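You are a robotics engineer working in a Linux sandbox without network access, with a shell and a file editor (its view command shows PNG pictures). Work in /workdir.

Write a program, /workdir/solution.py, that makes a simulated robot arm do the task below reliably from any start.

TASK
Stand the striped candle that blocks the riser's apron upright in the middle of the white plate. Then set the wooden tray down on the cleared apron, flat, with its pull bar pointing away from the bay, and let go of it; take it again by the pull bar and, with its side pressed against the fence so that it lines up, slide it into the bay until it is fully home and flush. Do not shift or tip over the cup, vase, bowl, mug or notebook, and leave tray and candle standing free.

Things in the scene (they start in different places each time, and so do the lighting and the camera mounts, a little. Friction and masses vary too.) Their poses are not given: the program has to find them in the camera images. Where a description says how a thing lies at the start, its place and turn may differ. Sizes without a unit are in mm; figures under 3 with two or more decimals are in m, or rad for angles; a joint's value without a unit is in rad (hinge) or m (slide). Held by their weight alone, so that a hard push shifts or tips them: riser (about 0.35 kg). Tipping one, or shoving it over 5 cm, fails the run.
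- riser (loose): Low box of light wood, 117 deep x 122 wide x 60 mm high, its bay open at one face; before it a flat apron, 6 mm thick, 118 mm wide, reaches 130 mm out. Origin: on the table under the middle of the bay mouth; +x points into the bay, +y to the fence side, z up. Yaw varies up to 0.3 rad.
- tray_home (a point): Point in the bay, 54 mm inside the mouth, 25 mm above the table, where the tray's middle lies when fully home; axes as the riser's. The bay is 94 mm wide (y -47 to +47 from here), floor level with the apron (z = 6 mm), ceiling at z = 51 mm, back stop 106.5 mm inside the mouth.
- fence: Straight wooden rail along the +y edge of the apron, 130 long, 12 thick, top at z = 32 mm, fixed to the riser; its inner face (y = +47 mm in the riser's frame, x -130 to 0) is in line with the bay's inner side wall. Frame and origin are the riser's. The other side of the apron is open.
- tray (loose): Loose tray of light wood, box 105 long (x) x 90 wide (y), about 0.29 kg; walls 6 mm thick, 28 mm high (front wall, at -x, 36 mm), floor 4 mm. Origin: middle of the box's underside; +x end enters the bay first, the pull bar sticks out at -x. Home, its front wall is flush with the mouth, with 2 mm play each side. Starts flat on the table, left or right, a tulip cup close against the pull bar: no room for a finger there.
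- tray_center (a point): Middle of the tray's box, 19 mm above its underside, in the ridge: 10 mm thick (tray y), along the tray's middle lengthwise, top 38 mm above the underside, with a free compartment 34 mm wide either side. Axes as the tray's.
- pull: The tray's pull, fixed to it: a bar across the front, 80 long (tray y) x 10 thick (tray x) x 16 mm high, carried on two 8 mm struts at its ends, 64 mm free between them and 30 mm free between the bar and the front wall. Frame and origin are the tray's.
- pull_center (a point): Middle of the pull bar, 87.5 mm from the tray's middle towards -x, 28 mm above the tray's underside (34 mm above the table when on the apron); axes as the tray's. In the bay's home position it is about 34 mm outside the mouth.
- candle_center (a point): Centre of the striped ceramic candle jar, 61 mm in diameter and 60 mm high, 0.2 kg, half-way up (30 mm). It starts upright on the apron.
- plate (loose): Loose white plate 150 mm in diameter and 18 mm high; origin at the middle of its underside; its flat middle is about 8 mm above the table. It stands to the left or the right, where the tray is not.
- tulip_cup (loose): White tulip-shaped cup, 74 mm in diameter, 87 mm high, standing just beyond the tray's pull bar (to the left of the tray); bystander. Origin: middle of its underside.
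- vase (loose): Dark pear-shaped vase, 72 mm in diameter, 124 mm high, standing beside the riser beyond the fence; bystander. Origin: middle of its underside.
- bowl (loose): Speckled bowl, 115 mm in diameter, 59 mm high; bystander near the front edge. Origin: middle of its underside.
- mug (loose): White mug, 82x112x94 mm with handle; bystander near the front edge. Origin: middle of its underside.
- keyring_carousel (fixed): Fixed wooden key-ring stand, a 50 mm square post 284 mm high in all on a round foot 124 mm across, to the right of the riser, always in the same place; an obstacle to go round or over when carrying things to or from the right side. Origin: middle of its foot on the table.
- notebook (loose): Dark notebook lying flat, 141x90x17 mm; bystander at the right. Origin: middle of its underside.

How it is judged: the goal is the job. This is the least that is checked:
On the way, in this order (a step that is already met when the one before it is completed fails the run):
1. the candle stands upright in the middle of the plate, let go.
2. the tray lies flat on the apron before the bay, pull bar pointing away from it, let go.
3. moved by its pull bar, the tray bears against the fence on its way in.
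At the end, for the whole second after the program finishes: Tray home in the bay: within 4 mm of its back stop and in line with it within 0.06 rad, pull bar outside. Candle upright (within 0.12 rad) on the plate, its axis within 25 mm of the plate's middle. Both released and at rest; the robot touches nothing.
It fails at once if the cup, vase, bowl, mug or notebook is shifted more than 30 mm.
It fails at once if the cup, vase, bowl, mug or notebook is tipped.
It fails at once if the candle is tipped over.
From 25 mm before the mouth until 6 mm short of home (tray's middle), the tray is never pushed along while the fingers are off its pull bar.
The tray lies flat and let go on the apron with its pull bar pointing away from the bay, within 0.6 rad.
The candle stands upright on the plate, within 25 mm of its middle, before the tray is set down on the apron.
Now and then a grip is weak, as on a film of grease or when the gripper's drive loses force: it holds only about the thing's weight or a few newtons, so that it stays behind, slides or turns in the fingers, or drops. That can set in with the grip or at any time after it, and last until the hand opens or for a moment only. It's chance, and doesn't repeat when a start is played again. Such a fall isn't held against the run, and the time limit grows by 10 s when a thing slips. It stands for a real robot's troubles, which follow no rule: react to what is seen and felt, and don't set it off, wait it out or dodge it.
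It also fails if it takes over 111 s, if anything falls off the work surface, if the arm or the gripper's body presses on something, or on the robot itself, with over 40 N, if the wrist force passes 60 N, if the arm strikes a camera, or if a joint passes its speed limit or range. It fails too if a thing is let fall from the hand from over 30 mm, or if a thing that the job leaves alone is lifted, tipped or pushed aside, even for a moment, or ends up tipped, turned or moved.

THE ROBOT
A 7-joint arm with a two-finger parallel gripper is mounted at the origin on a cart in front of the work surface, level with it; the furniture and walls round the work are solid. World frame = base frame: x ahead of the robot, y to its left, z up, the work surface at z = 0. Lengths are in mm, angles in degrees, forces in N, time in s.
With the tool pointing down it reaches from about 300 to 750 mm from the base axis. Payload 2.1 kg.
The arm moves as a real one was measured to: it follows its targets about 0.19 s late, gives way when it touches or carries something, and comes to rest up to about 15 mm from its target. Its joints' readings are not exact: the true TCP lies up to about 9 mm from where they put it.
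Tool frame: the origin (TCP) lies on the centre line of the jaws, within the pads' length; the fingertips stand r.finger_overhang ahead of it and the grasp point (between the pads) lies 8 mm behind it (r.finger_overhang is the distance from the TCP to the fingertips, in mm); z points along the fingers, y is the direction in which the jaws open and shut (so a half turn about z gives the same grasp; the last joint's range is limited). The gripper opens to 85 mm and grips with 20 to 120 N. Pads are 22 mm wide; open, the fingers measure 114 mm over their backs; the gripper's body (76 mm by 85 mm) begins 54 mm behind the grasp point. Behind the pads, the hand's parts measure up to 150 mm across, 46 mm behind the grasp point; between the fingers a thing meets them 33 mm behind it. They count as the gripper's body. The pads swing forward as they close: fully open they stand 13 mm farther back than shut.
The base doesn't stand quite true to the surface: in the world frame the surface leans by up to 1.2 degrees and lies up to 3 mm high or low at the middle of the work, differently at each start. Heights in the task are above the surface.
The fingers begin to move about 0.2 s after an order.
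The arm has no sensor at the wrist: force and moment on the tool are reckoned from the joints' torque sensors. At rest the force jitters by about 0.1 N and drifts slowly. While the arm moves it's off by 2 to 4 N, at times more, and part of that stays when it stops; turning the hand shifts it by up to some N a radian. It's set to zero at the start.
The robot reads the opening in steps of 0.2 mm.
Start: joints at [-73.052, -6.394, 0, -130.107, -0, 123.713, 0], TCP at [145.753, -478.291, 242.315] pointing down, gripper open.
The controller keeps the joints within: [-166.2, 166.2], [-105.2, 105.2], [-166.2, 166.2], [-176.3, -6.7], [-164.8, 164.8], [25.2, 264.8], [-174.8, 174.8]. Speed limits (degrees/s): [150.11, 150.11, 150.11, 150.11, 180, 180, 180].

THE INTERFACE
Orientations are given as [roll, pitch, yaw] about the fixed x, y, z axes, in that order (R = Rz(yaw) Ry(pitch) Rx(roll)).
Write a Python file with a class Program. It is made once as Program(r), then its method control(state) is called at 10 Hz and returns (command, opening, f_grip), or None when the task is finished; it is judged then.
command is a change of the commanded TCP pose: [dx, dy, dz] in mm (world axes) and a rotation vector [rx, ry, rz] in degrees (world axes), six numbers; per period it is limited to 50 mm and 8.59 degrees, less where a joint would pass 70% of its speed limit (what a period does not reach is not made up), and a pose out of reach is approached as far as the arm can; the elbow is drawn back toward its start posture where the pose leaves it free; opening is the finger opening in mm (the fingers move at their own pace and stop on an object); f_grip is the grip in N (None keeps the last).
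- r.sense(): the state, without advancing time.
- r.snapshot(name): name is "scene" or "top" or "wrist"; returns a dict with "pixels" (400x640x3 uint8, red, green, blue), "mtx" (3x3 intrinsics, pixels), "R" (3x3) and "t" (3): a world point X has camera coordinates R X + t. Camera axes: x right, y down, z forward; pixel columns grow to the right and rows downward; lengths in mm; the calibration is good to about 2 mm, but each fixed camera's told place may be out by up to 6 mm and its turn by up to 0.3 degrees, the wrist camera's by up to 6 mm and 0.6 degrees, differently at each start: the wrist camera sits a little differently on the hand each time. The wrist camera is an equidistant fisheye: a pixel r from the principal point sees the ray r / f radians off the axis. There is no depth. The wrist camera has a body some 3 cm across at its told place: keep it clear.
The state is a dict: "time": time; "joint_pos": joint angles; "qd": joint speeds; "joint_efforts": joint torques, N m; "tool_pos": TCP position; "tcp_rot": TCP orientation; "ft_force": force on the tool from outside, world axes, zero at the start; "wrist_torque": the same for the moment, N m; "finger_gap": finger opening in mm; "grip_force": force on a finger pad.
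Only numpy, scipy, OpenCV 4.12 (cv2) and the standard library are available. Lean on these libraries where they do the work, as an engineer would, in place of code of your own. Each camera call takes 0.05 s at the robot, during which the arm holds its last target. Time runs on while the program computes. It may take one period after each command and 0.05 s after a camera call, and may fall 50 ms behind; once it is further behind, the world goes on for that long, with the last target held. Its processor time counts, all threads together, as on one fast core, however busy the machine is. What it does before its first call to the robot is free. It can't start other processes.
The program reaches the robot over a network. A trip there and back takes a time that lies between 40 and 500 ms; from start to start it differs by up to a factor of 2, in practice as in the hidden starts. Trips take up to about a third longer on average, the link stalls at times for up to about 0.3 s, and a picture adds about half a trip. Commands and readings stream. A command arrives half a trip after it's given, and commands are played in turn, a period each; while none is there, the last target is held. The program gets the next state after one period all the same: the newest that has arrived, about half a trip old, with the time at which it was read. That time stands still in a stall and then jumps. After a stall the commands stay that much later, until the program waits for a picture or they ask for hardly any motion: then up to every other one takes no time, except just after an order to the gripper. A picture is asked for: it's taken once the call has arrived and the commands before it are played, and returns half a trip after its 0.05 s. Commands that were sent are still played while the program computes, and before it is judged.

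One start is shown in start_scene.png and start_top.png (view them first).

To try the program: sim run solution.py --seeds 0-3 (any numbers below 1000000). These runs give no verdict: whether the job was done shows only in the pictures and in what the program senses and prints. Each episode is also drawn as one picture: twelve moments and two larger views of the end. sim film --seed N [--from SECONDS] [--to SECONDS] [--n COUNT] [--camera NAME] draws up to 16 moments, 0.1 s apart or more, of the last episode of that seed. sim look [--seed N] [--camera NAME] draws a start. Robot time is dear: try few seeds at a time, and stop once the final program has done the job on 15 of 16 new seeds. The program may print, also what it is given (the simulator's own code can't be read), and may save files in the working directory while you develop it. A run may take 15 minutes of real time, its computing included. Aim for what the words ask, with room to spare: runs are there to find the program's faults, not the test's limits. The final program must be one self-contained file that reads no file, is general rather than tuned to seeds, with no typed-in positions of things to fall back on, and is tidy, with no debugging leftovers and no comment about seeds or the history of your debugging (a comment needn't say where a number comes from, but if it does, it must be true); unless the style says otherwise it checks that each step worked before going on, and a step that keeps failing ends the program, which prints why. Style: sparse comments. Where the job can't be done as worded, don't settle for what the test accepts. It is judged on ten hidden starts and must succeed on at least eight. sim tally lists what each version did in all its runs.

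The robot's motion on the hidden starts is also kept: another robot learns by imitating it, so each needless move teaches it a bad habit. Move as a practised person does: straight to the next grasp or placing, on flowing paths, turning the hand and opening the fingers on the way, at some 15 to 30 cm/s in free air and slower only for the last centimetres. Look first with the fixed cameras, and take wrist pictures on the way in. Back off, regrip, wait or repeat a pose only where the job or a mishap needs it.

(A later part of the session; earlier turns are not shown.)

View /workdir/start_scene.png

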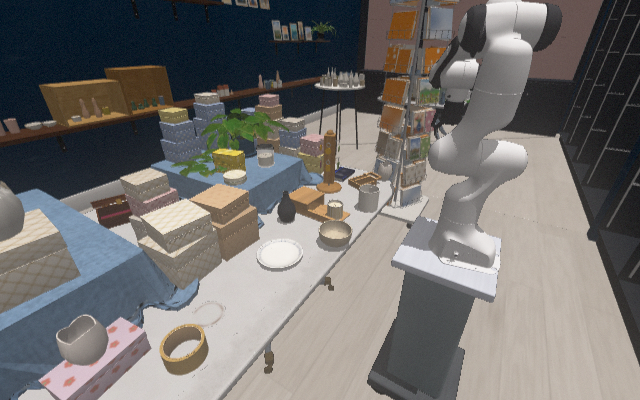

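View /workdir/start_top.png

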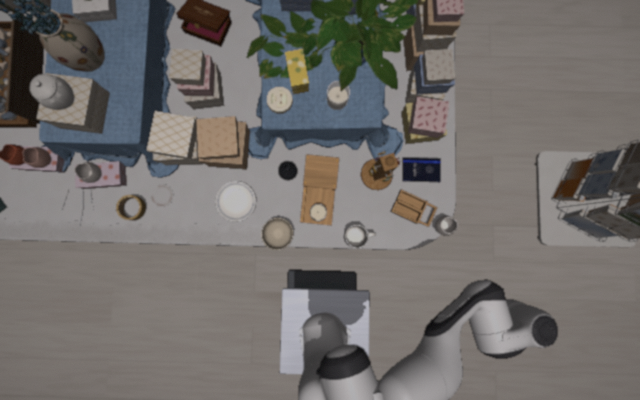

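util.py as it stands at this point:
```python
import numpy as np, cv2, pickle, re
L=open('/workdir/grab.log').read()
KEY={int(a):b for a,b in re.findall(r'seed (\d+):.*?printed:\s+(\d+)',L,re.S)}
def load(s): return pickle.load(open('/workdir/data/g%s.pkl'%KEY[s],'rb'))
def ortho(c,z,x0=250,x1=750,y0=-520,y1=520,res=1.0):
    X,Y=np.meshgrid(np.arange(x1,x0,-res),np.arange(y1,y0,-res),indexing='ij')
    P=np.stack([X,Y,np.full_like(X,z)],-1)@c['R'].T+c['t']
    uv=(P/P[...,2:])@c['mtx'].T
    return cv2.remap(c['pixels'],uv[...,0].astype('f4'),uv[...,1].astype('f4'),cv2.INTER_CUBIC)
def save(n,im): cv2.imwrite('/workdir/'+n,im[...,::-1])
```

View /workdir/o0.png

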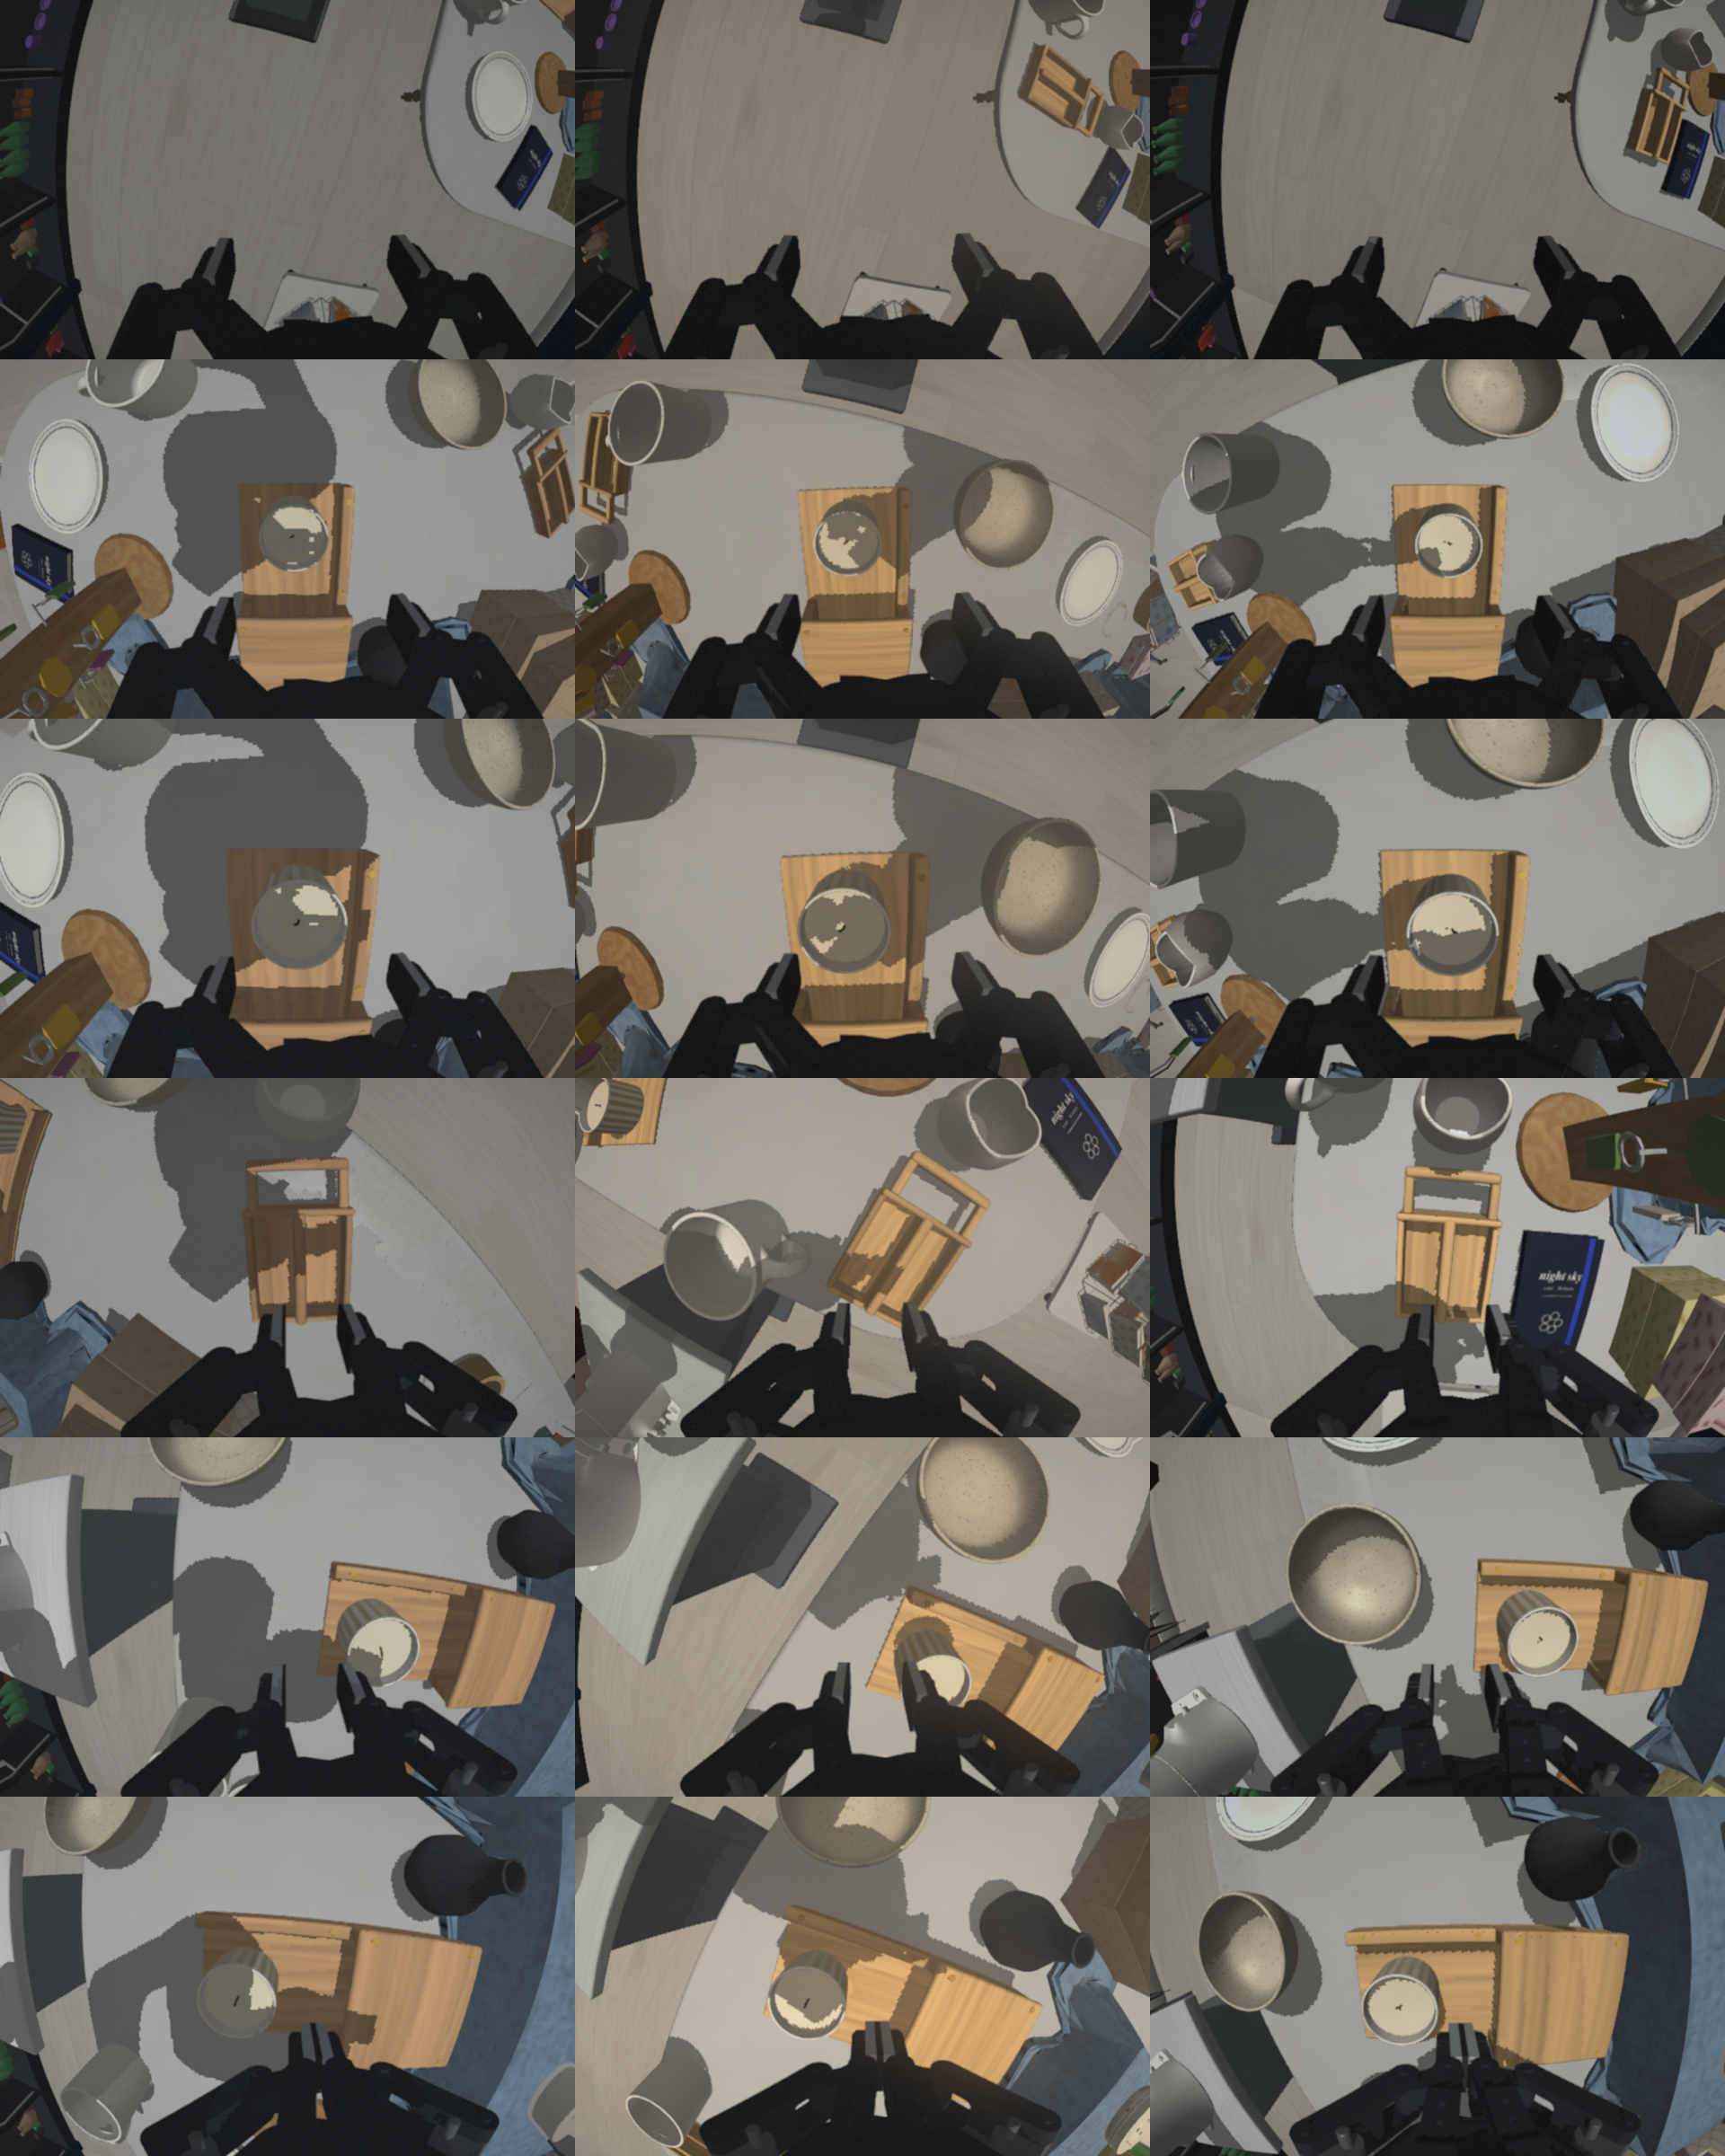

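```bash
cd /workdir; which gcc cc g++ clang; cat > kin.py <<'E'
import numpy as np
from scipy.spatial.transform import Rotation as Rot
DH=[(0,.333,0),(0,0,-1),(0,.316,1),(.0825,0,1),(-.0825,.384,-1),(0,0,1),(.088,0,1)]
def fk(q,L=0.107+0.15):
    T=np.eye(4); Z=[];O=[]
    for (a,d,s),t in zip(DH,q):
        ca=1. if s==0 else 0.; c,n=np.cos(t),np.sin(t)
        T=T@np.array([[c,-n,0,a],[n*ca,c*ca,-s,-s*d],[n*s,c*s,ca,ca*d],[0,0,0,1]])
        Z.append(T[:3,2]);O.append(T[:3,3])
    p=T[:3,3]+L*T[:3,2]; Z=np.array(Z);O=np.array(O)
    return p,T[:3,:3],np.vstack([np.cross(Z,p-O).T,Z.T])
E
python3 -c "
from kin import *
from util import *
np.set_printoptions(precision=3,suppress=True,linewidth=200)
log,pics=pickle.load(open('data/p%s.pkl'%KEY[0],'rb'))
for st,*_ in log[::60]:
    p,R,J=fk(np.radians(st['joint_pos']),.107); print(R.T@(st['tool_pos']-p*1000),(Rot.from_matrix(R).inv()*Rot.from_euler('xyz',st['tcp_rot'],degrees=True)).as_rotvec(degrees=True))
for n,c,st in [p for p in pics if p[0]!='det']:
    R=Rot.from_euler('xyz',st['tcp_rot'],degrees=True).as_matrix(); print(n,st['time'],R.T@(-c['R'].T@c['t']-st['tool_pos']),Rot.from_matrix(R.T@c['R'].T).as_rotvec(degrees=True), list(c))
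"
```

```text
[  0.   -0.  162.4] [ 0. -0. -0.]
[  0.   -0.  162.4] [ 0. -0.  0.]
[  0.   -0.  162.4] [ 0. -0.  0.]
[ -0.    0.  162.4] [-0. -0. -0.]
[ -0.   -0.  162.4] [ 0. -0.  0.]
[ -0.    0.  162.4] [ 0. -0.  0.]
start 0.7 [ -78.627   10.648 -131.359] [-14.07   14.054 -89.217] ['pixels', 'mtx', 'R', 't']
candle_mv 4.2667 [ -81.237   11.556 -132.157] [-14.159  13.96  -88.952] ['pixels', 'mtx', 'R', 't']
candle 5.975 [ -78.659   10.659 -131.383] [-14.051  14.078 -89.208] ['pixels', 'mtx', 'R', 't']
candle_lo 8.425 [ -78.636   10.63  -131.418] [-14.019  14.105 -89.193] ['pixels', 'mtx', 'R', 't']
tray 14.3917 [ -78.727   10.577 -131.455] [-13.943  14.159 -89.179] ['pixels', 'mtx', 'R', 't']
bar 19.3833 [ -78.669   10.652 -131.372] [-14.055  14.04  -89.221] ['pixels', 'mtx', 'R', 't']
shut 23.9 [ -78.623   10.65  -131.35 ] [-14.078  14.062 -89.217] ['pixels', 'mtx', 'R', 't']
which: no gcc in (/usr/local/sbin:/usr/local/bin:/usr/sbin:/usr/bin:/sbin:/bin)
which: no cc in (/usr/local/sbin:/usr/local/bin:/usr/sbin:/usr/bin:/sbin:/bin)
which: no g++ in (/usr/local/sbin:/usr/local/bin:/usr/sbin:/usr/bin:/sbin:/bin)
which: no clang in (/usr/local/sbin:/usr/local/bin:/usr/sbin:/usr/bin:/sbin:/bin)
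```

```bash
cd /workdir; sed -i 's/L=0.107+0.15/L=0.2694/' kin.py; cat > ident.py <<'E'
from kin import *
from util import *
np.set_printoptions(precision=2,suppress=True,linewidth=200)
Q0=np.radians([-73.052,-6.394,0,-130.107,0,123.713,0])
def emul(log,g,mode):
    q=Q0.copy(); p,R,_=fk(q); out=[]; lp=np.array([145.753,-478.291,242.315]); ly=np.radians(-73.052)
    for st,P,y,op in log:
        p=p+(P-lp)/1000; R=Rot.from_euler('z',np.clip(y-ly,-.15,.15)).as_matrix()@R; lp,ly=P,y
        for it in range(4):
            a,B,J=fk(q); e=np.r_[p-a,Rot.from_matrix(R@B.T).as_rotvec()]
            Ji=np.linalg.pinv(J); dq=Ji@e
            if it==0:
                N=np.eye(7)-Ji@J; w=Q0-q
                if mode==1: w=w*[0,0,1,0,0,0,0]
                dq+=g*N@w
            q=q+dq
        out.append(q)
    return np.array(out)
if __name__=='__main__':
  for s in (0,2):
    log,pics=pickle.load(open('data/p%s.pkl'%KEY[s],'rb'))
    q=np.array([l[0]['joint_pos'] for l in log])
    E=[np.degrees(emul(log,g,m))[:,2] for g,m in((.03,1),(.05,1),(.06,1),(.08,1),(.1,1))]
    for i in range(0,len(log)-5,6): print(i,q[i+5,[0,2,4]],np.array([e[i] for e in E]))
E
python3 ident.py
```

```text
0 [-73.05   0.    -0.  ] [0.02 0.02 0.02 0.02 0.02]
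6 [-68.81   3.68   0.28] [3.97 3.92 3.89 3.84 3.79]
12 [-51.74  14.94   5.9 ] [18.09 17.6  17.37 16.9  16.46]
18 [-32.07  27.02   5.55] [32.1  30.22 29.33 27.64 26.07]
24 [-22.55  25.16  -0.39] [32.15 28.66 27.06 24.14 21.55]
30 [-18.83  21.43  -0.39] [29.36 24.62 22.55 18.9  15.84]
36 [-13.95  16.57  -0.39] [26.82 21.15 18.78 14.8  11.65]
42 [-11.22  13.74  -1.03] [23.97 17.83 15.36 11.38  8.42]
48 [-8.39 10.8  -1.98] [21.5  15.12 12.66  8.85  6.17]
54 [-5.51  7.98 -1.98] [19.8  13.15 10.69  7.06  4.64]
60 [-4.83  7.3  -1.98] [18.66 11.68  9.23  5.74  3.56]
66 [-3.6   6.18 -1.79] [17.35 10.21  7.83  4.58  2.67]
72 [-2.56  5.14 -1.66] [15.9   8.82  6.56  3.63  2.  ]
78 [ 2.8   6.78 -0.86] [19.46 12.35 10.17  7.43  5.98]
84 [12.36 12.42  0.92] [24.51 17.21 14.99 12.17 10.56]
90 [15.92 12.36  1.07] [24.13 16.42 14.09 11.07  9.28]
96 [25.57 13.97 -2.49] [26.51 18.82 16.47 13.38 11.47]
102 [30.89 13.15 -4.54] [24.77 17.06 14.69 11.51  9.5 ]
108 [34.66  9.2  -4.54] [22.88 14.89 12.46  9.23  7.19]
114 [35.15  8.18 -4.16] [21.02 12.77 10.32  7.11  5.13]
120 [32.67  1.97 -1.42] [16.38  7.36  4.81  1.6  -0.26]
126 [29.02 -1.6  -1.26] [11.99  3.48  1.22 -1.43 -2.77]
132 [26.7  -2.13 -1.1 ] [ 9.9   1.93 -0.04 -2.16 -3.07]
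138 [17.36 -5.1  -1.1 ] [ 5.48 -1.91 -3.56 -5.15 -5.64]
144 [ 9.73 -6.57 -1.1 ] [ 2.8  -3.82 -5.12 -6.12 -6.17]
150 [ 8.93 -6.43 -1.1 ] [ 2.49 -3.35 -4.33 -4.85 -4.59]
156 [ 7.76 -5.24 -1.1 ] [ 2.27 -2.87 -3.61 -3.8  -3.38]
162 [ 7.06 -4.49 -1.06] [ 2.09 -2.47 -3.01 -2.97 -2.48]
168 [ 6.45 -3.83 -0.84] [ 1.9  -2.11 -2.49 -2.32 -1.81]
174 [ 5.92 -3.28 -0.71] [ 1.73 -1.8  -2.06 -1.8  -1.32]
180 [ 5.46 -2.8  -0.63] [ 1.57 -1.53 -1.7  -1.4  -0.97]
186 [ 5.1  -2.44 -0.6 ] [ 1.42 -1.3  -1.4  -1.09 -0.71]
192 [ 4.82 -2.16 -0.6 ] [ 1.3  -1.13 -1.18 -0.86 -0.53]
198 [ 4.57 -1.9  -0.6 ] [ 1.2  -0.97 -0.99 -0.68 -0.39]
204 [ 4.43 -1.74 -0.6 ] [ 1.12 -0.84 -0.83 -0.53 -0.29]
210 [ 4.32 -1.6  -0.6 ] [ 1.04 -0.72 -0.69 -0.41 -0.2 ]
216 [ 4.23 -1.48 -0.6 ] [ 0.97 -0.61 -0.57 -0.32 -0.14]
222 [ 4.16 -1.37 -0.6 ] [ 0.93 -0.49 -0.44 -0.21 -0.06]
228 [ 4.15 -0.97 -0.6 ] [ 1.1  -0.18 -0.13  0.06  0.18]
234 [ 4.15 -0.43 -0.6 ] [1.25 0.08 0.12 0.28 0.35]
240 [ 4.16  0.06 -0.6 ] [1.38 0.3  0.34 0.45 0.49]
246 [ 4.27  0.25 -0.6 ] [1.31 0.3  0.32 0.39 0.39]
252 [ 4.27  0.25 -0.6 ] [1.19 0.26 0.27 0.31 0.29]
258 [ 4.28  0.25 -0.6 ] [1.09 0.22 0.22 0.24 0.22]
264 [ 4.29  0.25 -0.6 ] [0.99 0.19 0.19 0.19 0.16]
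270 [ 4.3   0.25 -0.6 ] [0.91 0.17 0.16 0.15 0.12]
276 [ 4.3   0.25 -0.6 ] [ 0.65 -0.04 -0.05 -0.06 -0.08]
282 [ 4.3  -0.07 -0.6 ] [ 0.38 -0.25 -0.25 -0.25 -0.27]
288 [ 3.94 -0.3  -0.6 ] [ 0.13 -0.43 -0.43 -0.41 -0.4 ]
294 [ 3.5  -0.39 -0.6 ] [ 0.01 -0.48 -0.46 -0.43 -0.4 ]
300 [ 3.5  -0.39 -0.6 ] [ 0.01 -0.42 -0.39 -0.34 -0.3 ]
306 [ 3.5  -0.39 -0.6 ] [ 0.01 -0.37 -0.33 -0.27 -0.23]
312 [ 3.48 -0.39 -0.6 ] [ 0.01 -0.32 -0.28 -0.22 -0.17]
0 [-73.05   0.    -0.  ] [0.02 0.02 0.02 0.02 0.02]
6 [-69.86   3.08   0.28] [4.3  4.25 4.22 4.17 4.11]
12 [-47.57  18.88   9.46] [20.94 20.43 20.17 19.68 19.21]
18 [-29.56  32.51   7.76] [39.12 36.91 35.86 33.85 31.97]
24 [-19.54  29.83  -0.39] [39.17 34.93 32.98 29.42 26.26]
30 [-14.29  24.59  -0.39] [35.78 30.01 27.48 23.04 19.31]
36 [-9.24 19.55 -0.39] [32.68 25.78 22.89 18.03 14.19]
42 [-5.83 16.02 -1.56] [29.17 21.72 18.72 13.87 10.26]
48 [-2.62 12.71 -2.54] [26.13 18.41 15.42 10.79  7.52]
54 [ 0.75  9.4  -2.54] [24.08 16.02 13.03  8.6   5.66]
60 [ 1.79  8.38 -2.49] [22.74 14.24 11.25  7.    4.34]
66 [ 3.22  7.08 -1.97] [21.15 12.45  9.54  5.58  3.25]
72 [ 4.33  5.96 -1.84] [19.32 10.69  7.93  4.35  2.37]
78 [ 1.01 -1.4  -1.3 ] [11.86  3.36  0.79 -2.37 -3.96]
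84 [-10.42  -9.88  -1.69] [  1.77  -5.8   -7.87 -10.1  -10.91]
90 [-12.84  -9.98  -1.71] [ 0.69 -6.   -7.59 -8.96 -9.08]
96 [-19.62 -10.65   0.87] [ -3.2   -8.9  -10.04 -10.65 -10.24]
102 [-22.82 -10.79   2.67] [-4.31 -8.92 -9.61 -9.57 -8.75]
108 [-25.63  -7.88   2.67] [-3.96 -7.75 -8.11 -7.62 -6.57]
114 [-26.17  -6.76   2.54] [-3.22 -6.34 -6.45 -5.68 -4.53]
120 [-25.77  -1.09   0.86] [ 1.28 -1.47 -1.46 -0.57  0.51]
126 [-22.84   1.18   0.84] [2.88 0.41 0.43 1.13 1.88]
132 [-21.8    3.29   0.84] [6.85 4.52 4.5  4.98 5.44]
138 [-14.42  15.87   2.96] [20.21 17.43 17.15 17.   16.82]
144 [-7.92 20.94  3.03] [25.73 21.88 21.06 19.85 18.68]
150 [-4.2  18.28  2.8 ] [23.66 18.95 17.68 15.67 13.86]
156 [-0.13 14.21  2.38] [21.61 16.28 14.73 12.27 10.18]
162 [ 1.49 11.34  1.22] [19.12 13.37 11.67  9.01  6.91]
168 [2.96 8.73 0.39] [16.85 10.91  9.15  6.51  4.56]
174 [ 3.96  6.73 -0.06] [14.8   8.85  7.13  4.63  2.9 ]
180 [ 4.58  5.11 -0.15] [12.99  7.16  5.51  3.22  1.75]
186 [ 4.89  3.91 -0.15] [11.4   5.76  4.22  2.19  0.97]
192 [ 5.46  3.23 -0.15] [10.47  4.99  3.55  1.74  0.72]
198 [ 5.95  2.75 -0.15] [9.63 4.34 3.01 1.39 0.55]
204 [ 6.39  2.41 -0.15] [8.92 3.81 2.57 1.14 0.45]
210 [ 6.7   2.18 -0.15] [8.25 3.35 2.2  0.94 0.37]
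216 [ 6.96  1.99 -0.15] [7.63 2.94 1.89 0.78 0.31]
222 [ 7.17  1.8  -0.15] [7.04 2.58 1.63 0.66 0.27]
228 [ 7.73  1.79 -0.15] [6.69 2.47 1.6  0.75 0.43]
234 [ 8.33  1.79 -0.15] [6.37 2.37 1.58 0.83 0.55]
240 [ 8.96  1.79 -0.15] [6.08 2.28 1.56 0.88 0.63]
246 [ 9.19  1.76 -0.15] [5.61 2.01 1.34 0.73 0.5 ]
252 [ 9.36  1.59 -0.15] [5.11 1.73 1.12 0.57 0.37]
258 [ 9.5   1.45 -0.15] [4.67 1.49 0.94 0.45 0.28]
264 [ 9.61  1.33 -0.15] [4.26 1.28 0.79 0.36 0.2 ]
270 [ 9.69  1.25 -0.15] [3.91 1.11 0.66 0.28 0.15]
276 [ 9.71  0.86 -0.15] [ 3.41  0.78  0.38  0.05 -0.06]
282 [ 9.71  0.41 -0.15] [ 2.91  0.46  0.1  -0.17 -0.25]
288 [ 9.71 -0.04 -0.15] [ 2.45  0.18 -0.13 -0.35 -0.4 ]
294 [ 9.65 -0.32 -0.15] [ 2.15  0.05 -0.21 -0.38 -0.39]
300 [ 9.65 -0.32 -0.15] [ 1.98  0.05 -0.18 -0.3  -0.3 ]
306 [ 9.64 -0.32 -0.15] [ 1.83  0.04 -0.15 -0.24 -0.22]
312 [ 9.63 -0.32 -0.15] [ 1.69  0.03 -0.13 -0.19 -0.17]
```

```bash
cd /workdir; cat > fit.py <<'E'
from ident import *
import sys
from scipy.optimize import least_squares
DT=.025
MASS=[4.97,.65,3.23,3.59,1.23,1.67,1.9]
COM=[(0,0,-.05),(0,-.03,0),(.028,.039,-.067),(-.053,.104,.027),(-.012,.041,-.038),(.06,-.014,-.01),(0,0,.12)]
def mass(q):
    T=np.eye(4);Z=[];O=[];M=np.zeros((7,7))
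    for i,((a,d,s),t) in enumerate(zip(DH,q)):
        ca=1. if s==0 else 0.; c,n=np.cos(t),np.sin(t)
        T=T@np.array([[c,-n,0,a],[n*ca,c*ca,-s,-s*d],[n*s,c*s,ca,ca*d],[0,0,0,1]])
        Z.append(T[:3,2]);O.append(T[:3,3]); p=T[:3,:3]@COM[i]+T[:3,3]
        Jv=np.cross(Z,p-np.array(O)); Jw=np.array(Z)
        M[:i+1,:i+1]+=MASS[i]*(Jv@Jv.T+.003*Jw@Jw.T)
    return M
def prep(s,g):
    log,pics=pickle.load(open('data/p%s.pkl'%KEY[s],'rb'))
    t=np.array([l[0]['time'] for l in log]); q=np.radians([l[0]['joint_pos'] for l in log])
    qd=[emul(log,gg,1) for gg in (.05,.06)]
    tp=[p[2]['time'] for p in pics if p[0]!='det']
    seg=np.searchsorted(tp,t); seg[0]=1
    for k in range(len(t)-1):
        if seg[k+1]!=seg[k] and k>0: seg[k]=seg[k+1]+0
    seg=np.array(seg); tc=np.zeros(len(t)); k=np.arange(len(t))
    for u in np.unique(seg):
        m=seg==u; tc[m]=np.median(t[m]-.1*k[m])+.1*k[m]
    T=np.arange(0,t[-1]+.1,DT); qq=np.array([np.interp(T,t,q[:,j]) for j in range(7)]).T
    return dict(t=t,q=q,qd=qd,tc=tc,T=T,J=np.array([fk(x)[2] for x in qq]),M=np.array([mass(x) for x in qq]),Jm=np.array([fk(x)[2] for x in q]))
X0=np.r_[np.log([40,30,50,25,35,25,10, 400,15, 4,6,5,5,3,2,1, 37,2, 1,1,1,1,.5,.4,.3, .15]),np.zeros(7),.5,.2,.2,.2]
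def sim(d,X,i):
    P=np.exp(X[:,:26]);B=len(X)
    w=X[:,33]; T=d['T']
    knots=np.stack([d['tc'],d['tc']+.0999],1).ravel(); knots=np.maximum.accumulate(knots)
    QD=np.zeros((len(T),B,7))
    for b in range(B):
        qd=d['qd'][0]*(1-w[b])+d['qd'][1]*w[b]; v=np.stack([np.vstack([Q0,qd[:-1]]),qd],1).reshape(-1,7)
        for j in range(7): QD[:,b,j]=np.interp(T-X[b,34+i],knots,v[:,j])
    q=np.tile(d['q'][0],(B,1));v=np.zeros((B,7));out=[];I=np.eye(7);f=P[:,18:25];fr=np.zeros((B,7))
    for k in range(len(T)):
        out.append(q);J=d['J'][k];A=J[:3].T@J[:3];C=J[3:].T@J[3:]
        K=P[:,:7,None]*I+P[:,7,None,None]*A+P[:,8,None,None]*C
        D=P[:,9:16,None]*I+P[:,16,None,None]*A+P[:,17,None,None]*C
        M=d['M'][k]+P[:,25,None,None]*I
        H=M/DT+D+K*DT
        r=(M@v[...,None]/DT+K@(QD[min(k+1,len(T)-1)]-q)[...,None])[...,0]+X[:,26:33]
        for it in range(5):
            for j in range(7):
                u=r[:,j]-(H[:,j]*v).sum(1)+H[:,j,j]*v[:,j]
                v[:,j]=(u-np.clip(u,-f[:,j],f[:,j]))/H[:,j,j]
        q=q+v*DT
    out=np.array(out); u=d['t']/DT; k=np.minimum(u.astype(int),len(T)-2); a=(u-k)[:,None,None]
    e=out[k]*(1-a)+out[k+1]*a-d['q'][:,None]
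    sp=np.abs(np.gradient(d['q'],axis=0)).max(1)*10
    wt=1/(1+sp/.04)
    ec=np.einsum('kij,kbj->kbi',d['Jm'][:,:3],e)*1000
    return np.concatenate([np.degrees(e)*5,ec],2)*wt[:,None,None],ec
if __name__=='__main__':
    Ds=[prep(s,0) for s in range(3)]
    def res(X):
        R=[sim(d,X,i)[0].transpose(1,0,2).reshape(len(X),-1) for i,d in enumerate(Ds)]
        return np.hstack(R+[(X-X0)*np.r_[np.full(26,4.),np.full(7,8),1,1,1,1]])
    def jac(x):
        h=np.r_[np.full(33,.02),.05,.01,.01,.01];R=res(np.vstack([x,x+np.diag(h)]));return ((R[1:]-R[0])/h[:,None]).T
    o=least_squares(lambda x:res(x[None])[0],X0,jac,loss='soft_l1',max_nfev=16,verbose=1)
    x=o.x;P=np.exp(x[:26]);print('Kq',P[:7],P[7:9],'D',P[9:16],P[16:18],'f',P[18:25],P[25],'bias',x[26:33],x[33:]);np.save('x.npy',x)
    for i,d in enumerate(Ds):
        r,ec=sim(d,x[None],i);print(np.sqrt((r**2).mean((0,1))));print(ec[170::14,0].T)
E
time OMP_NUM_THREADS=1 python3 fit.py
```

```text
The maximum number of function evaluations is exceeded.
Function evaluations 16, initial cost 1.1319e+04, final cost 1.0127e+03, first-order optimality 3.01e+01.
Kq [55.98 37.1  29.23 32.07 25.89 36.77 11.36] [279.95   9.6 ] D [1.   5.93 0.37 6.29 4.46 1.86 1.63] [28.07  1.25] f [1.11 1.   0.64 0.69 0.61 1.05 0.27] 0.1133355745492586 bias [-0.4   1.21 -0.08 -0.76 -0.09 -0.11  0.01] [2.23 0.37 0.31 0.34]
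[0.49 0.32 0.52 0.46 0.2  0.23 0.21 0.73 0.46 0.42]
[[-0.04 -0.78 -0.27 -2.05 -1.67 -1.74 -1.41  1.08  0.75  0.57  0.54]
 [-0.27  0.18  0.45  0.4   0.25  1.34  0.06  0.1   0.03  0.38  1.05]
 [ 0.76  0.01  0.06 -1.28 -0.33 -0.33 -0.12  0.65  0.84  0.76  0.76]]
[0.8  0.3  0.79 0.32 0.29 0.25 0.2  0.49 0.74 0.49]
[[ 0.85  0.21 -0.42 -1.38 -1.24 -1.17 -1.1   0.37  0.64  0.26 -0.36]
 [-0.44 -0.81 -1.23 -1.45 -1.35 -1.51 -1.72 -0.93 -1.35 -1.44 -1.48]
 [ 0.39  0.09 -0.01 -0.62 -1.19 -1.2  -1.2   0.2   0.85  0.72 -0.49]]
[0.75 0.45 0.81 0.6  0.25 0.27 0.29 0.87 0.74 0.34]
[[ 2.12  2.01  1.27  0.39 -0.15 -0.24 -0.22  2.33  2.08  1.74  1.4 ]
 [ 0.78  0.16  0.57  0.63  0.87  1.22  1.03  1.75  1.69  1.62  1.68]
 [ 0.42  0.08  0.18 -0.4  -0.39 -0.39 -0.39  0.54  0.8   0.57 -0.09]]

real	1m19.848s
user	1m19.185s
sys	0m0.336s
```

```bash
cd /workdir; python3 -c "
from util import *
P=[{p[0]:p[1] for p in pickle.load(open('data/p%s.pkl'%KEY[s],'rb'))[1]} for s in range(3)]
def z(im,y,x,h,w,k,g=1): return cv2.resize((255*(im[y:y+h,x:x+w]/255.)**g).astype('u1'),None,fx=k,fy=k,interpolation=cv2.INTER_CUBIC)
save('o0.png',np.vstack([z(P[0]['start']['pixels'],245,190,100,320,6,.55),z(P[2]['start']['pixels'],245,190,100,320,6,.55),np.hstack([z(P[2]['tray']['pixels'],85,250,190,160,6),z(P[1]['tray']['pixels'],75,280,190,160,6)])]))
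save('o1.png',np.vstack([z(P[2]['shut']['pixels'],120,200,200,350,5),z(P[0]['candle_lo']['pixels'],135,170,220,350,5)]))
"
```

View /workdir/o0.png

View /workdir/o1.png

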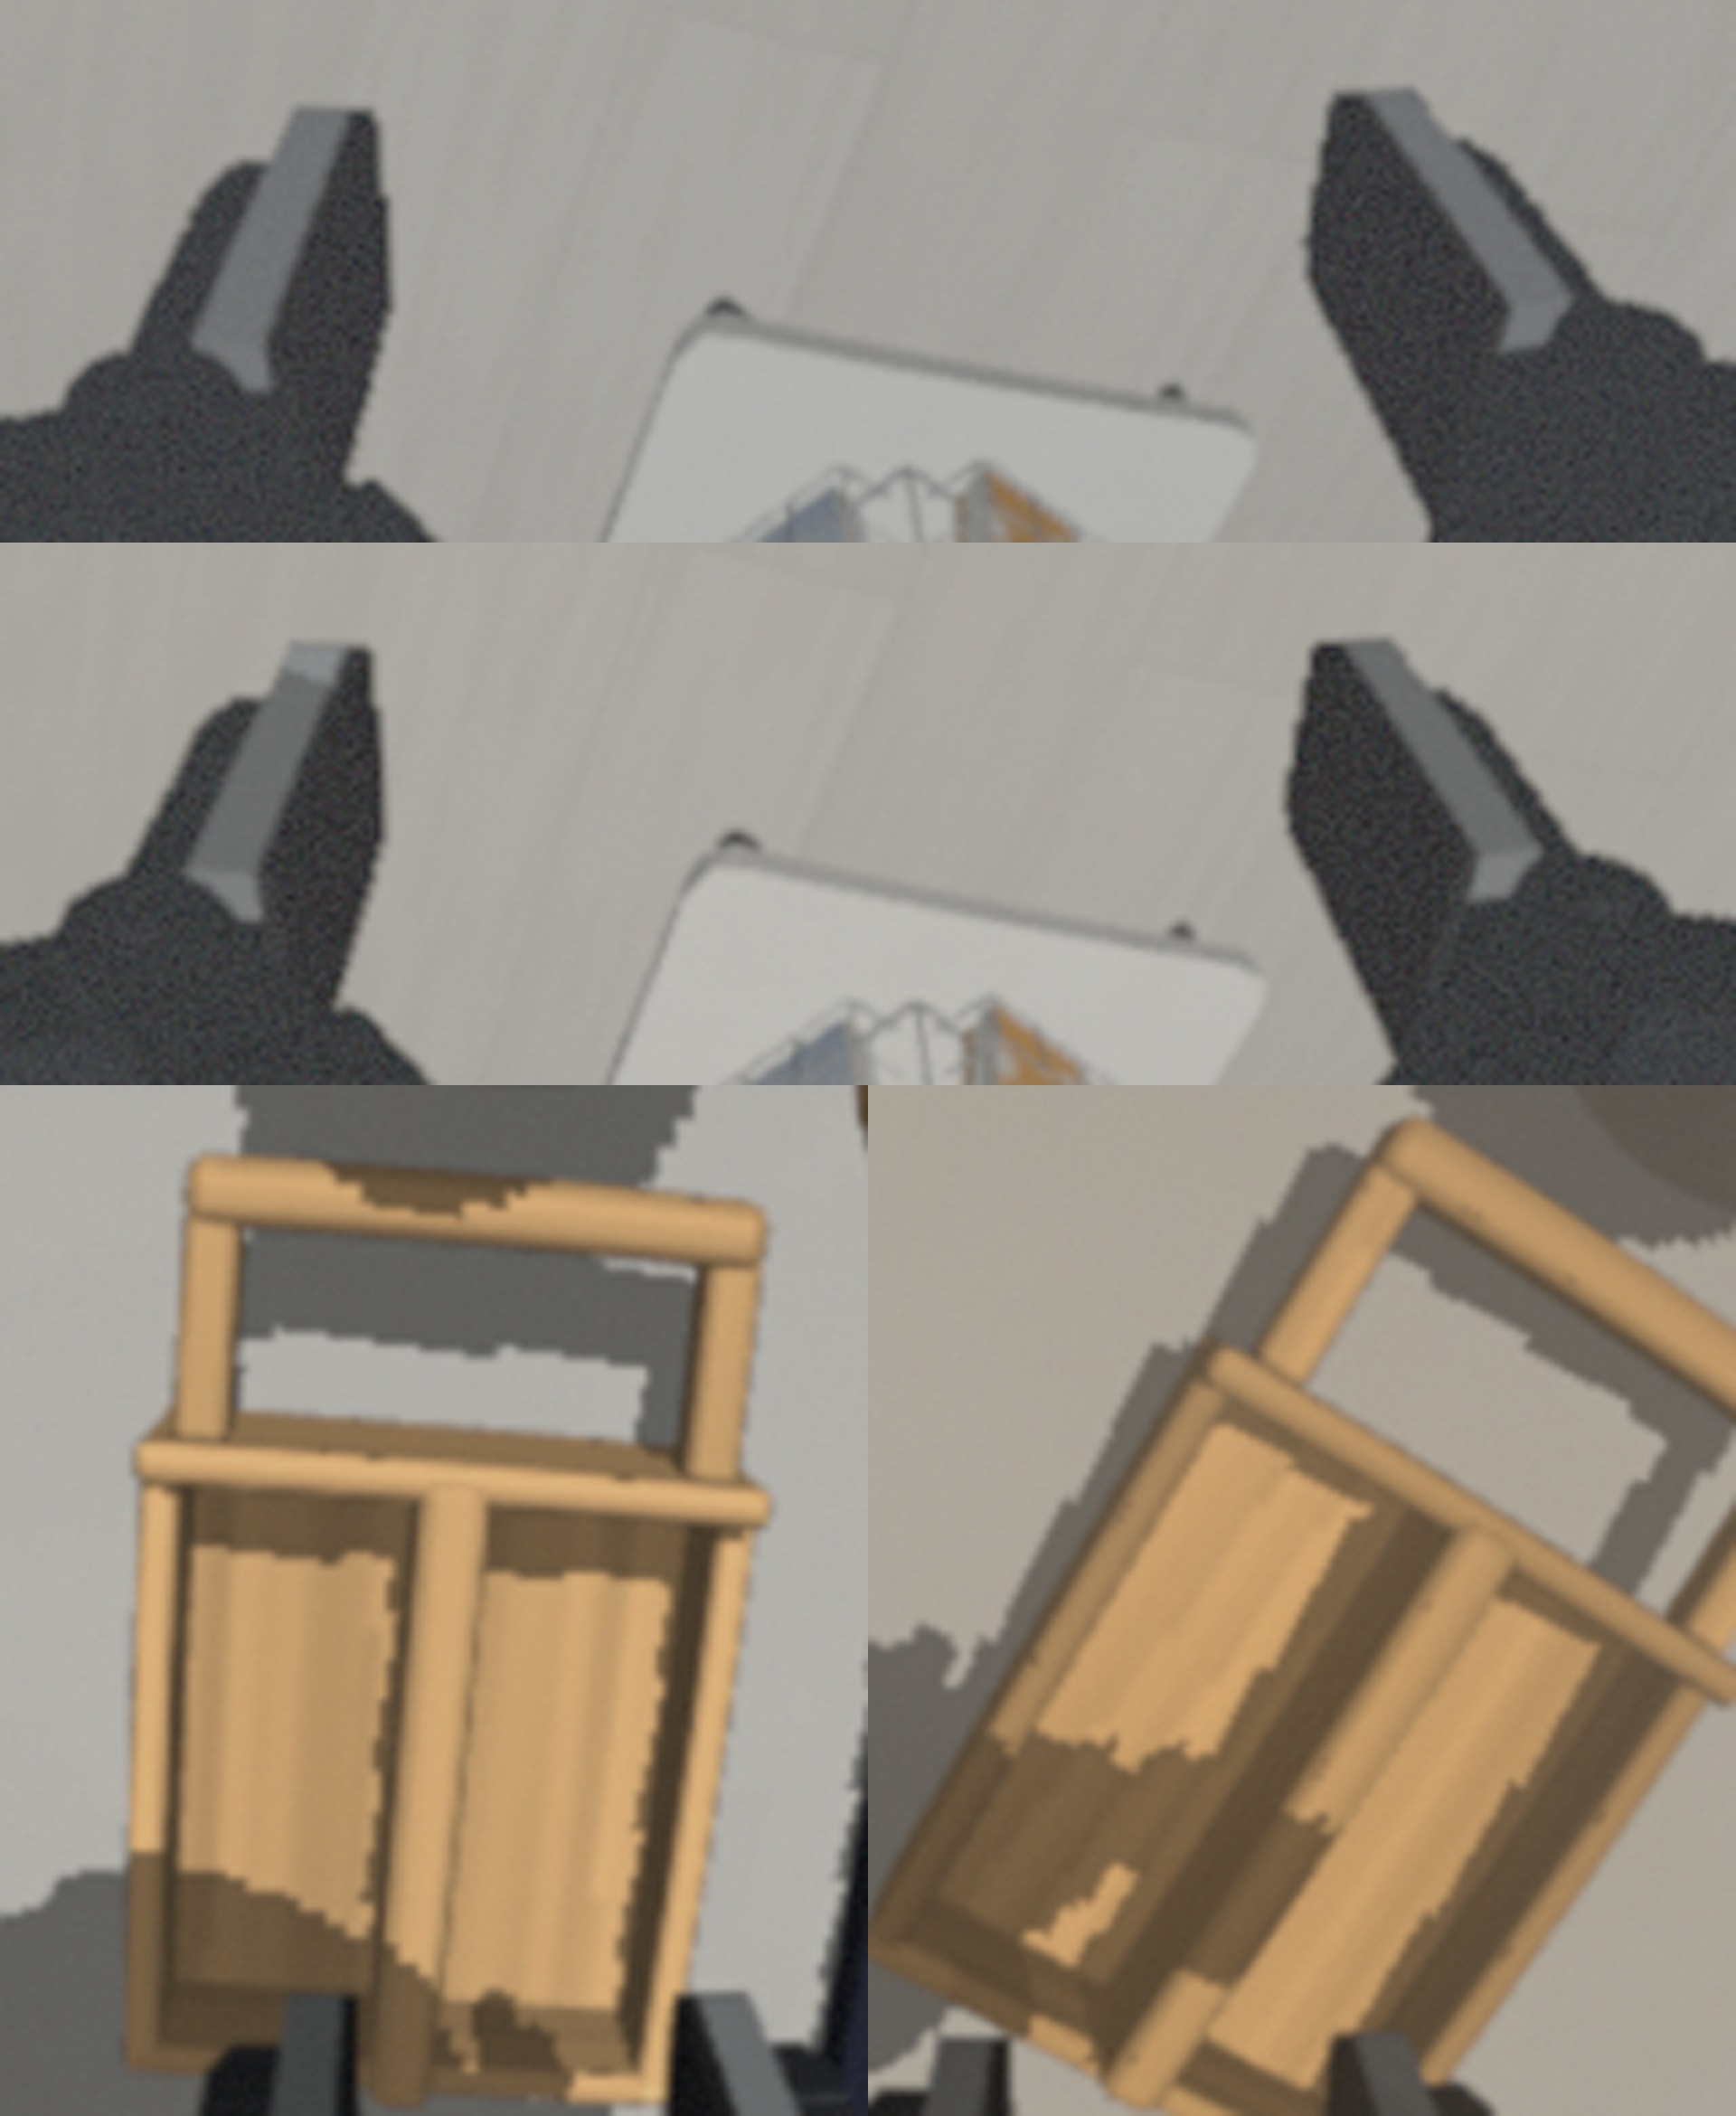

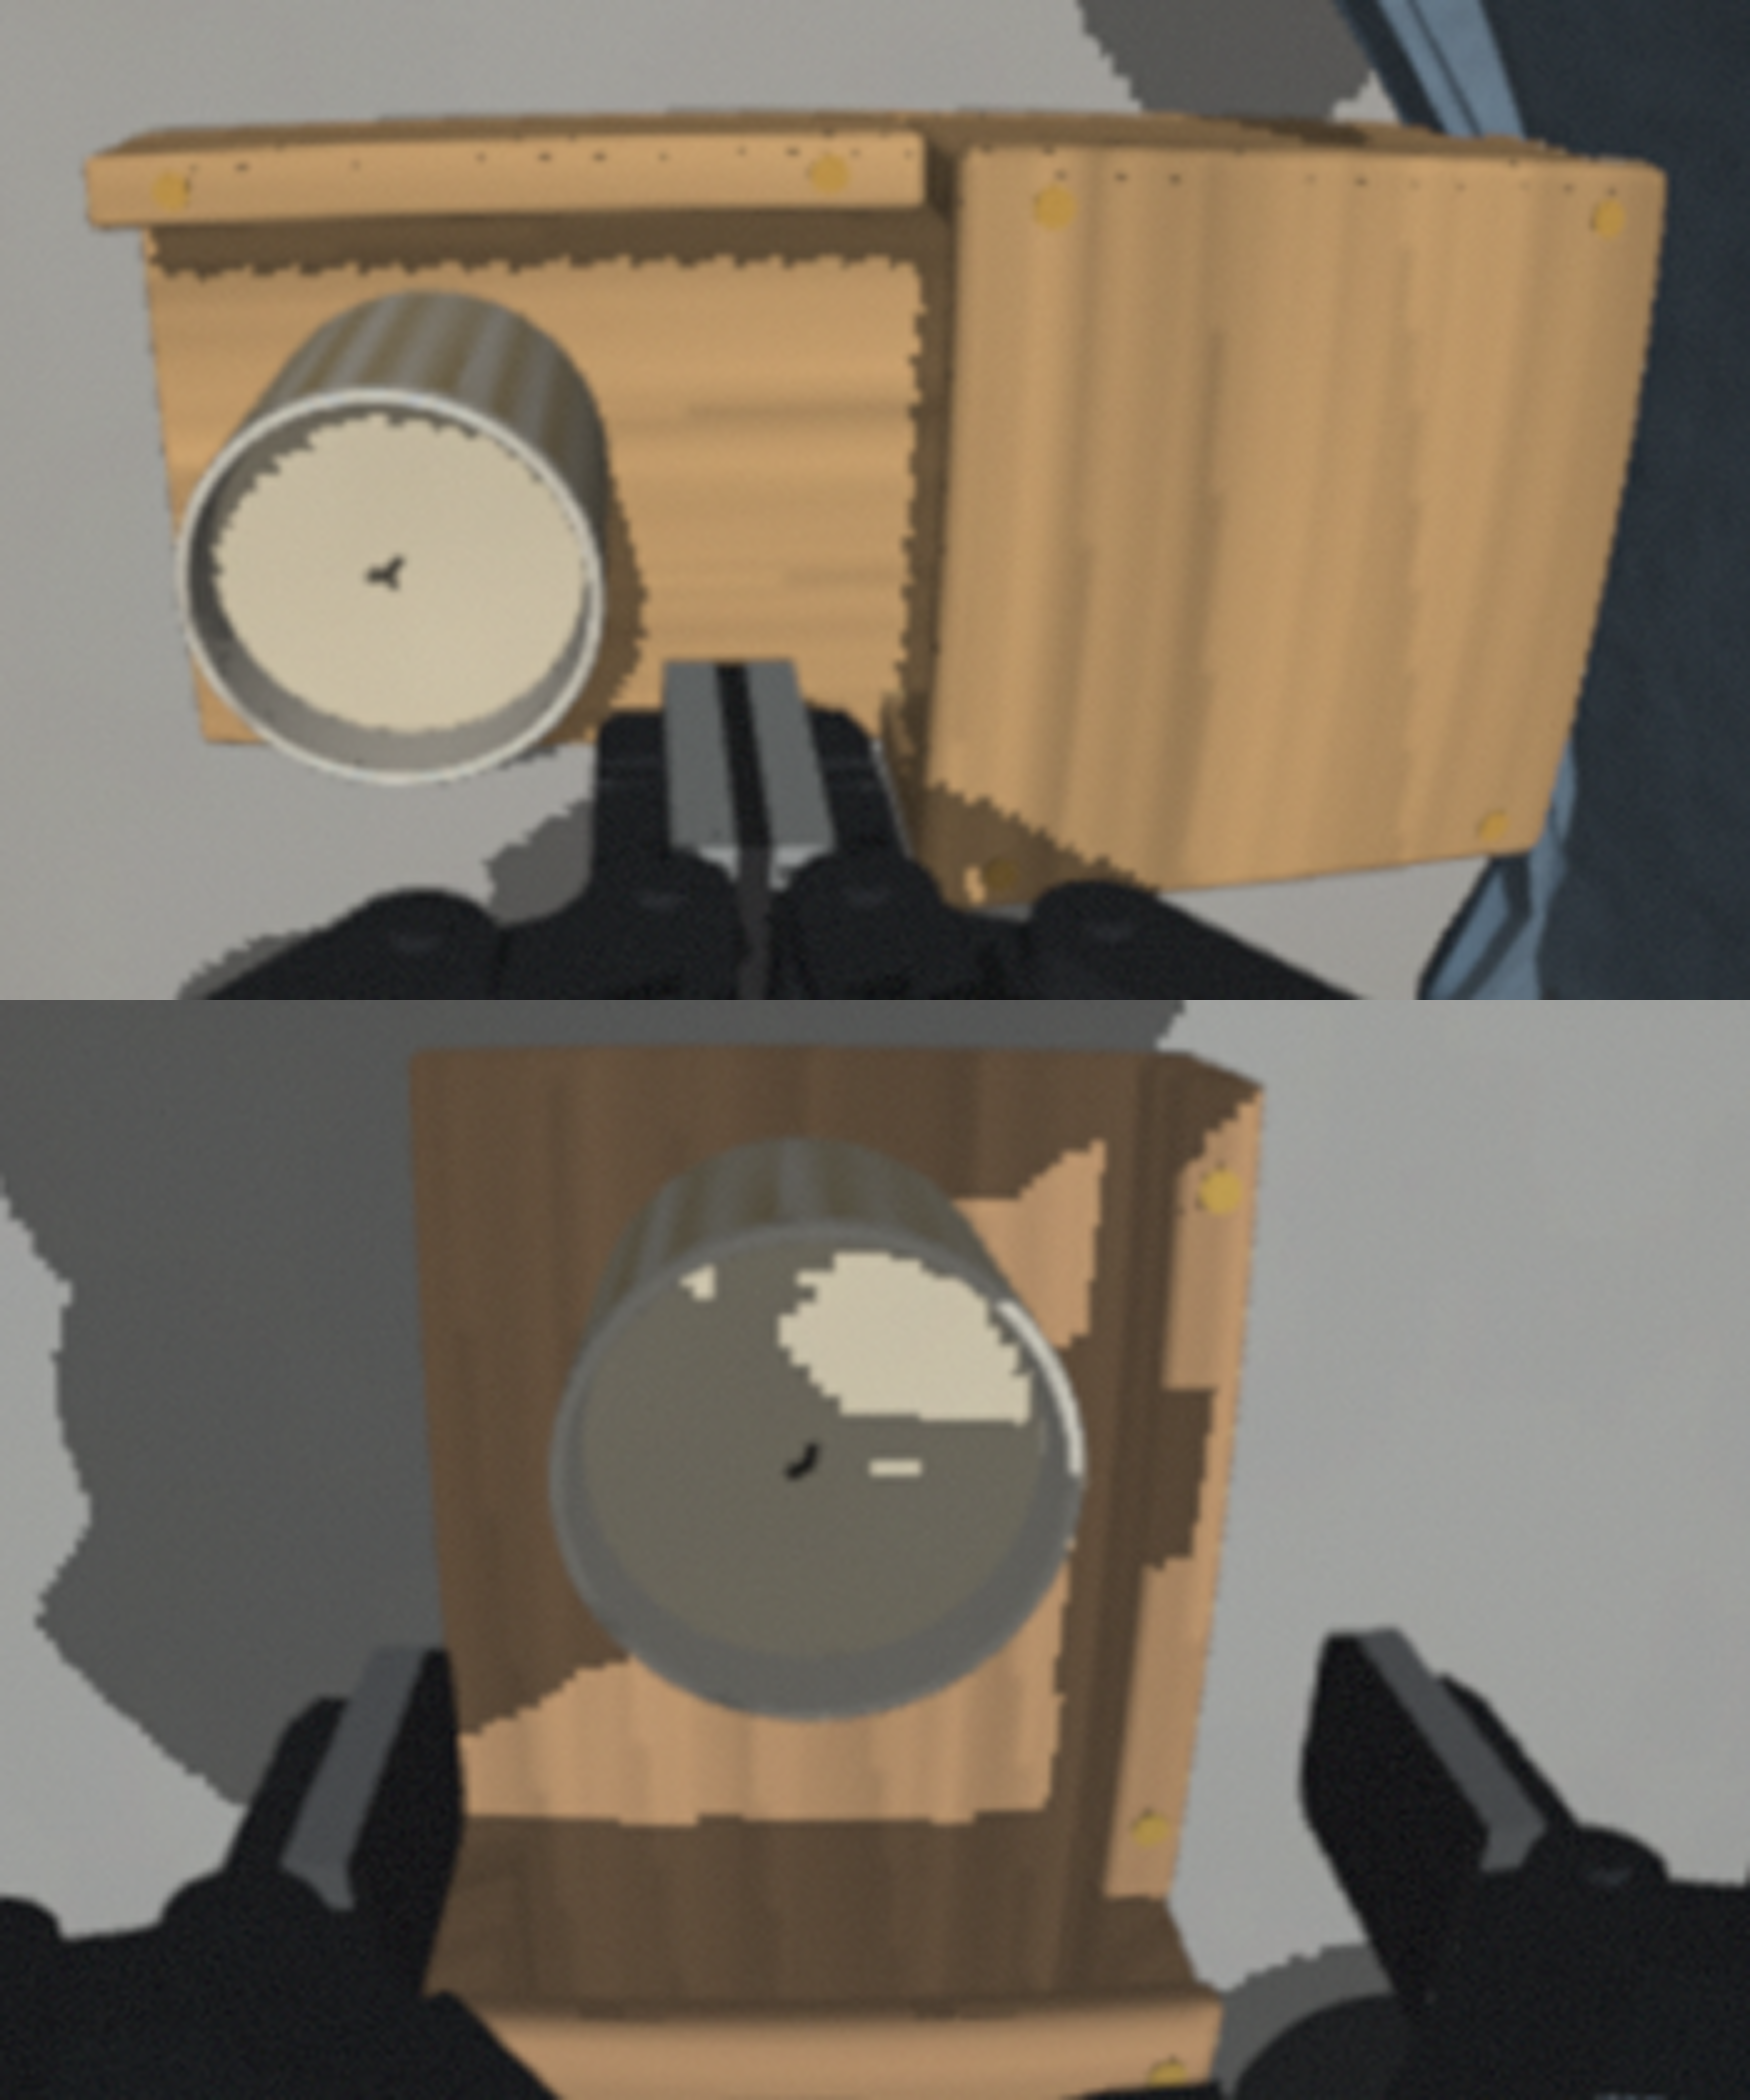

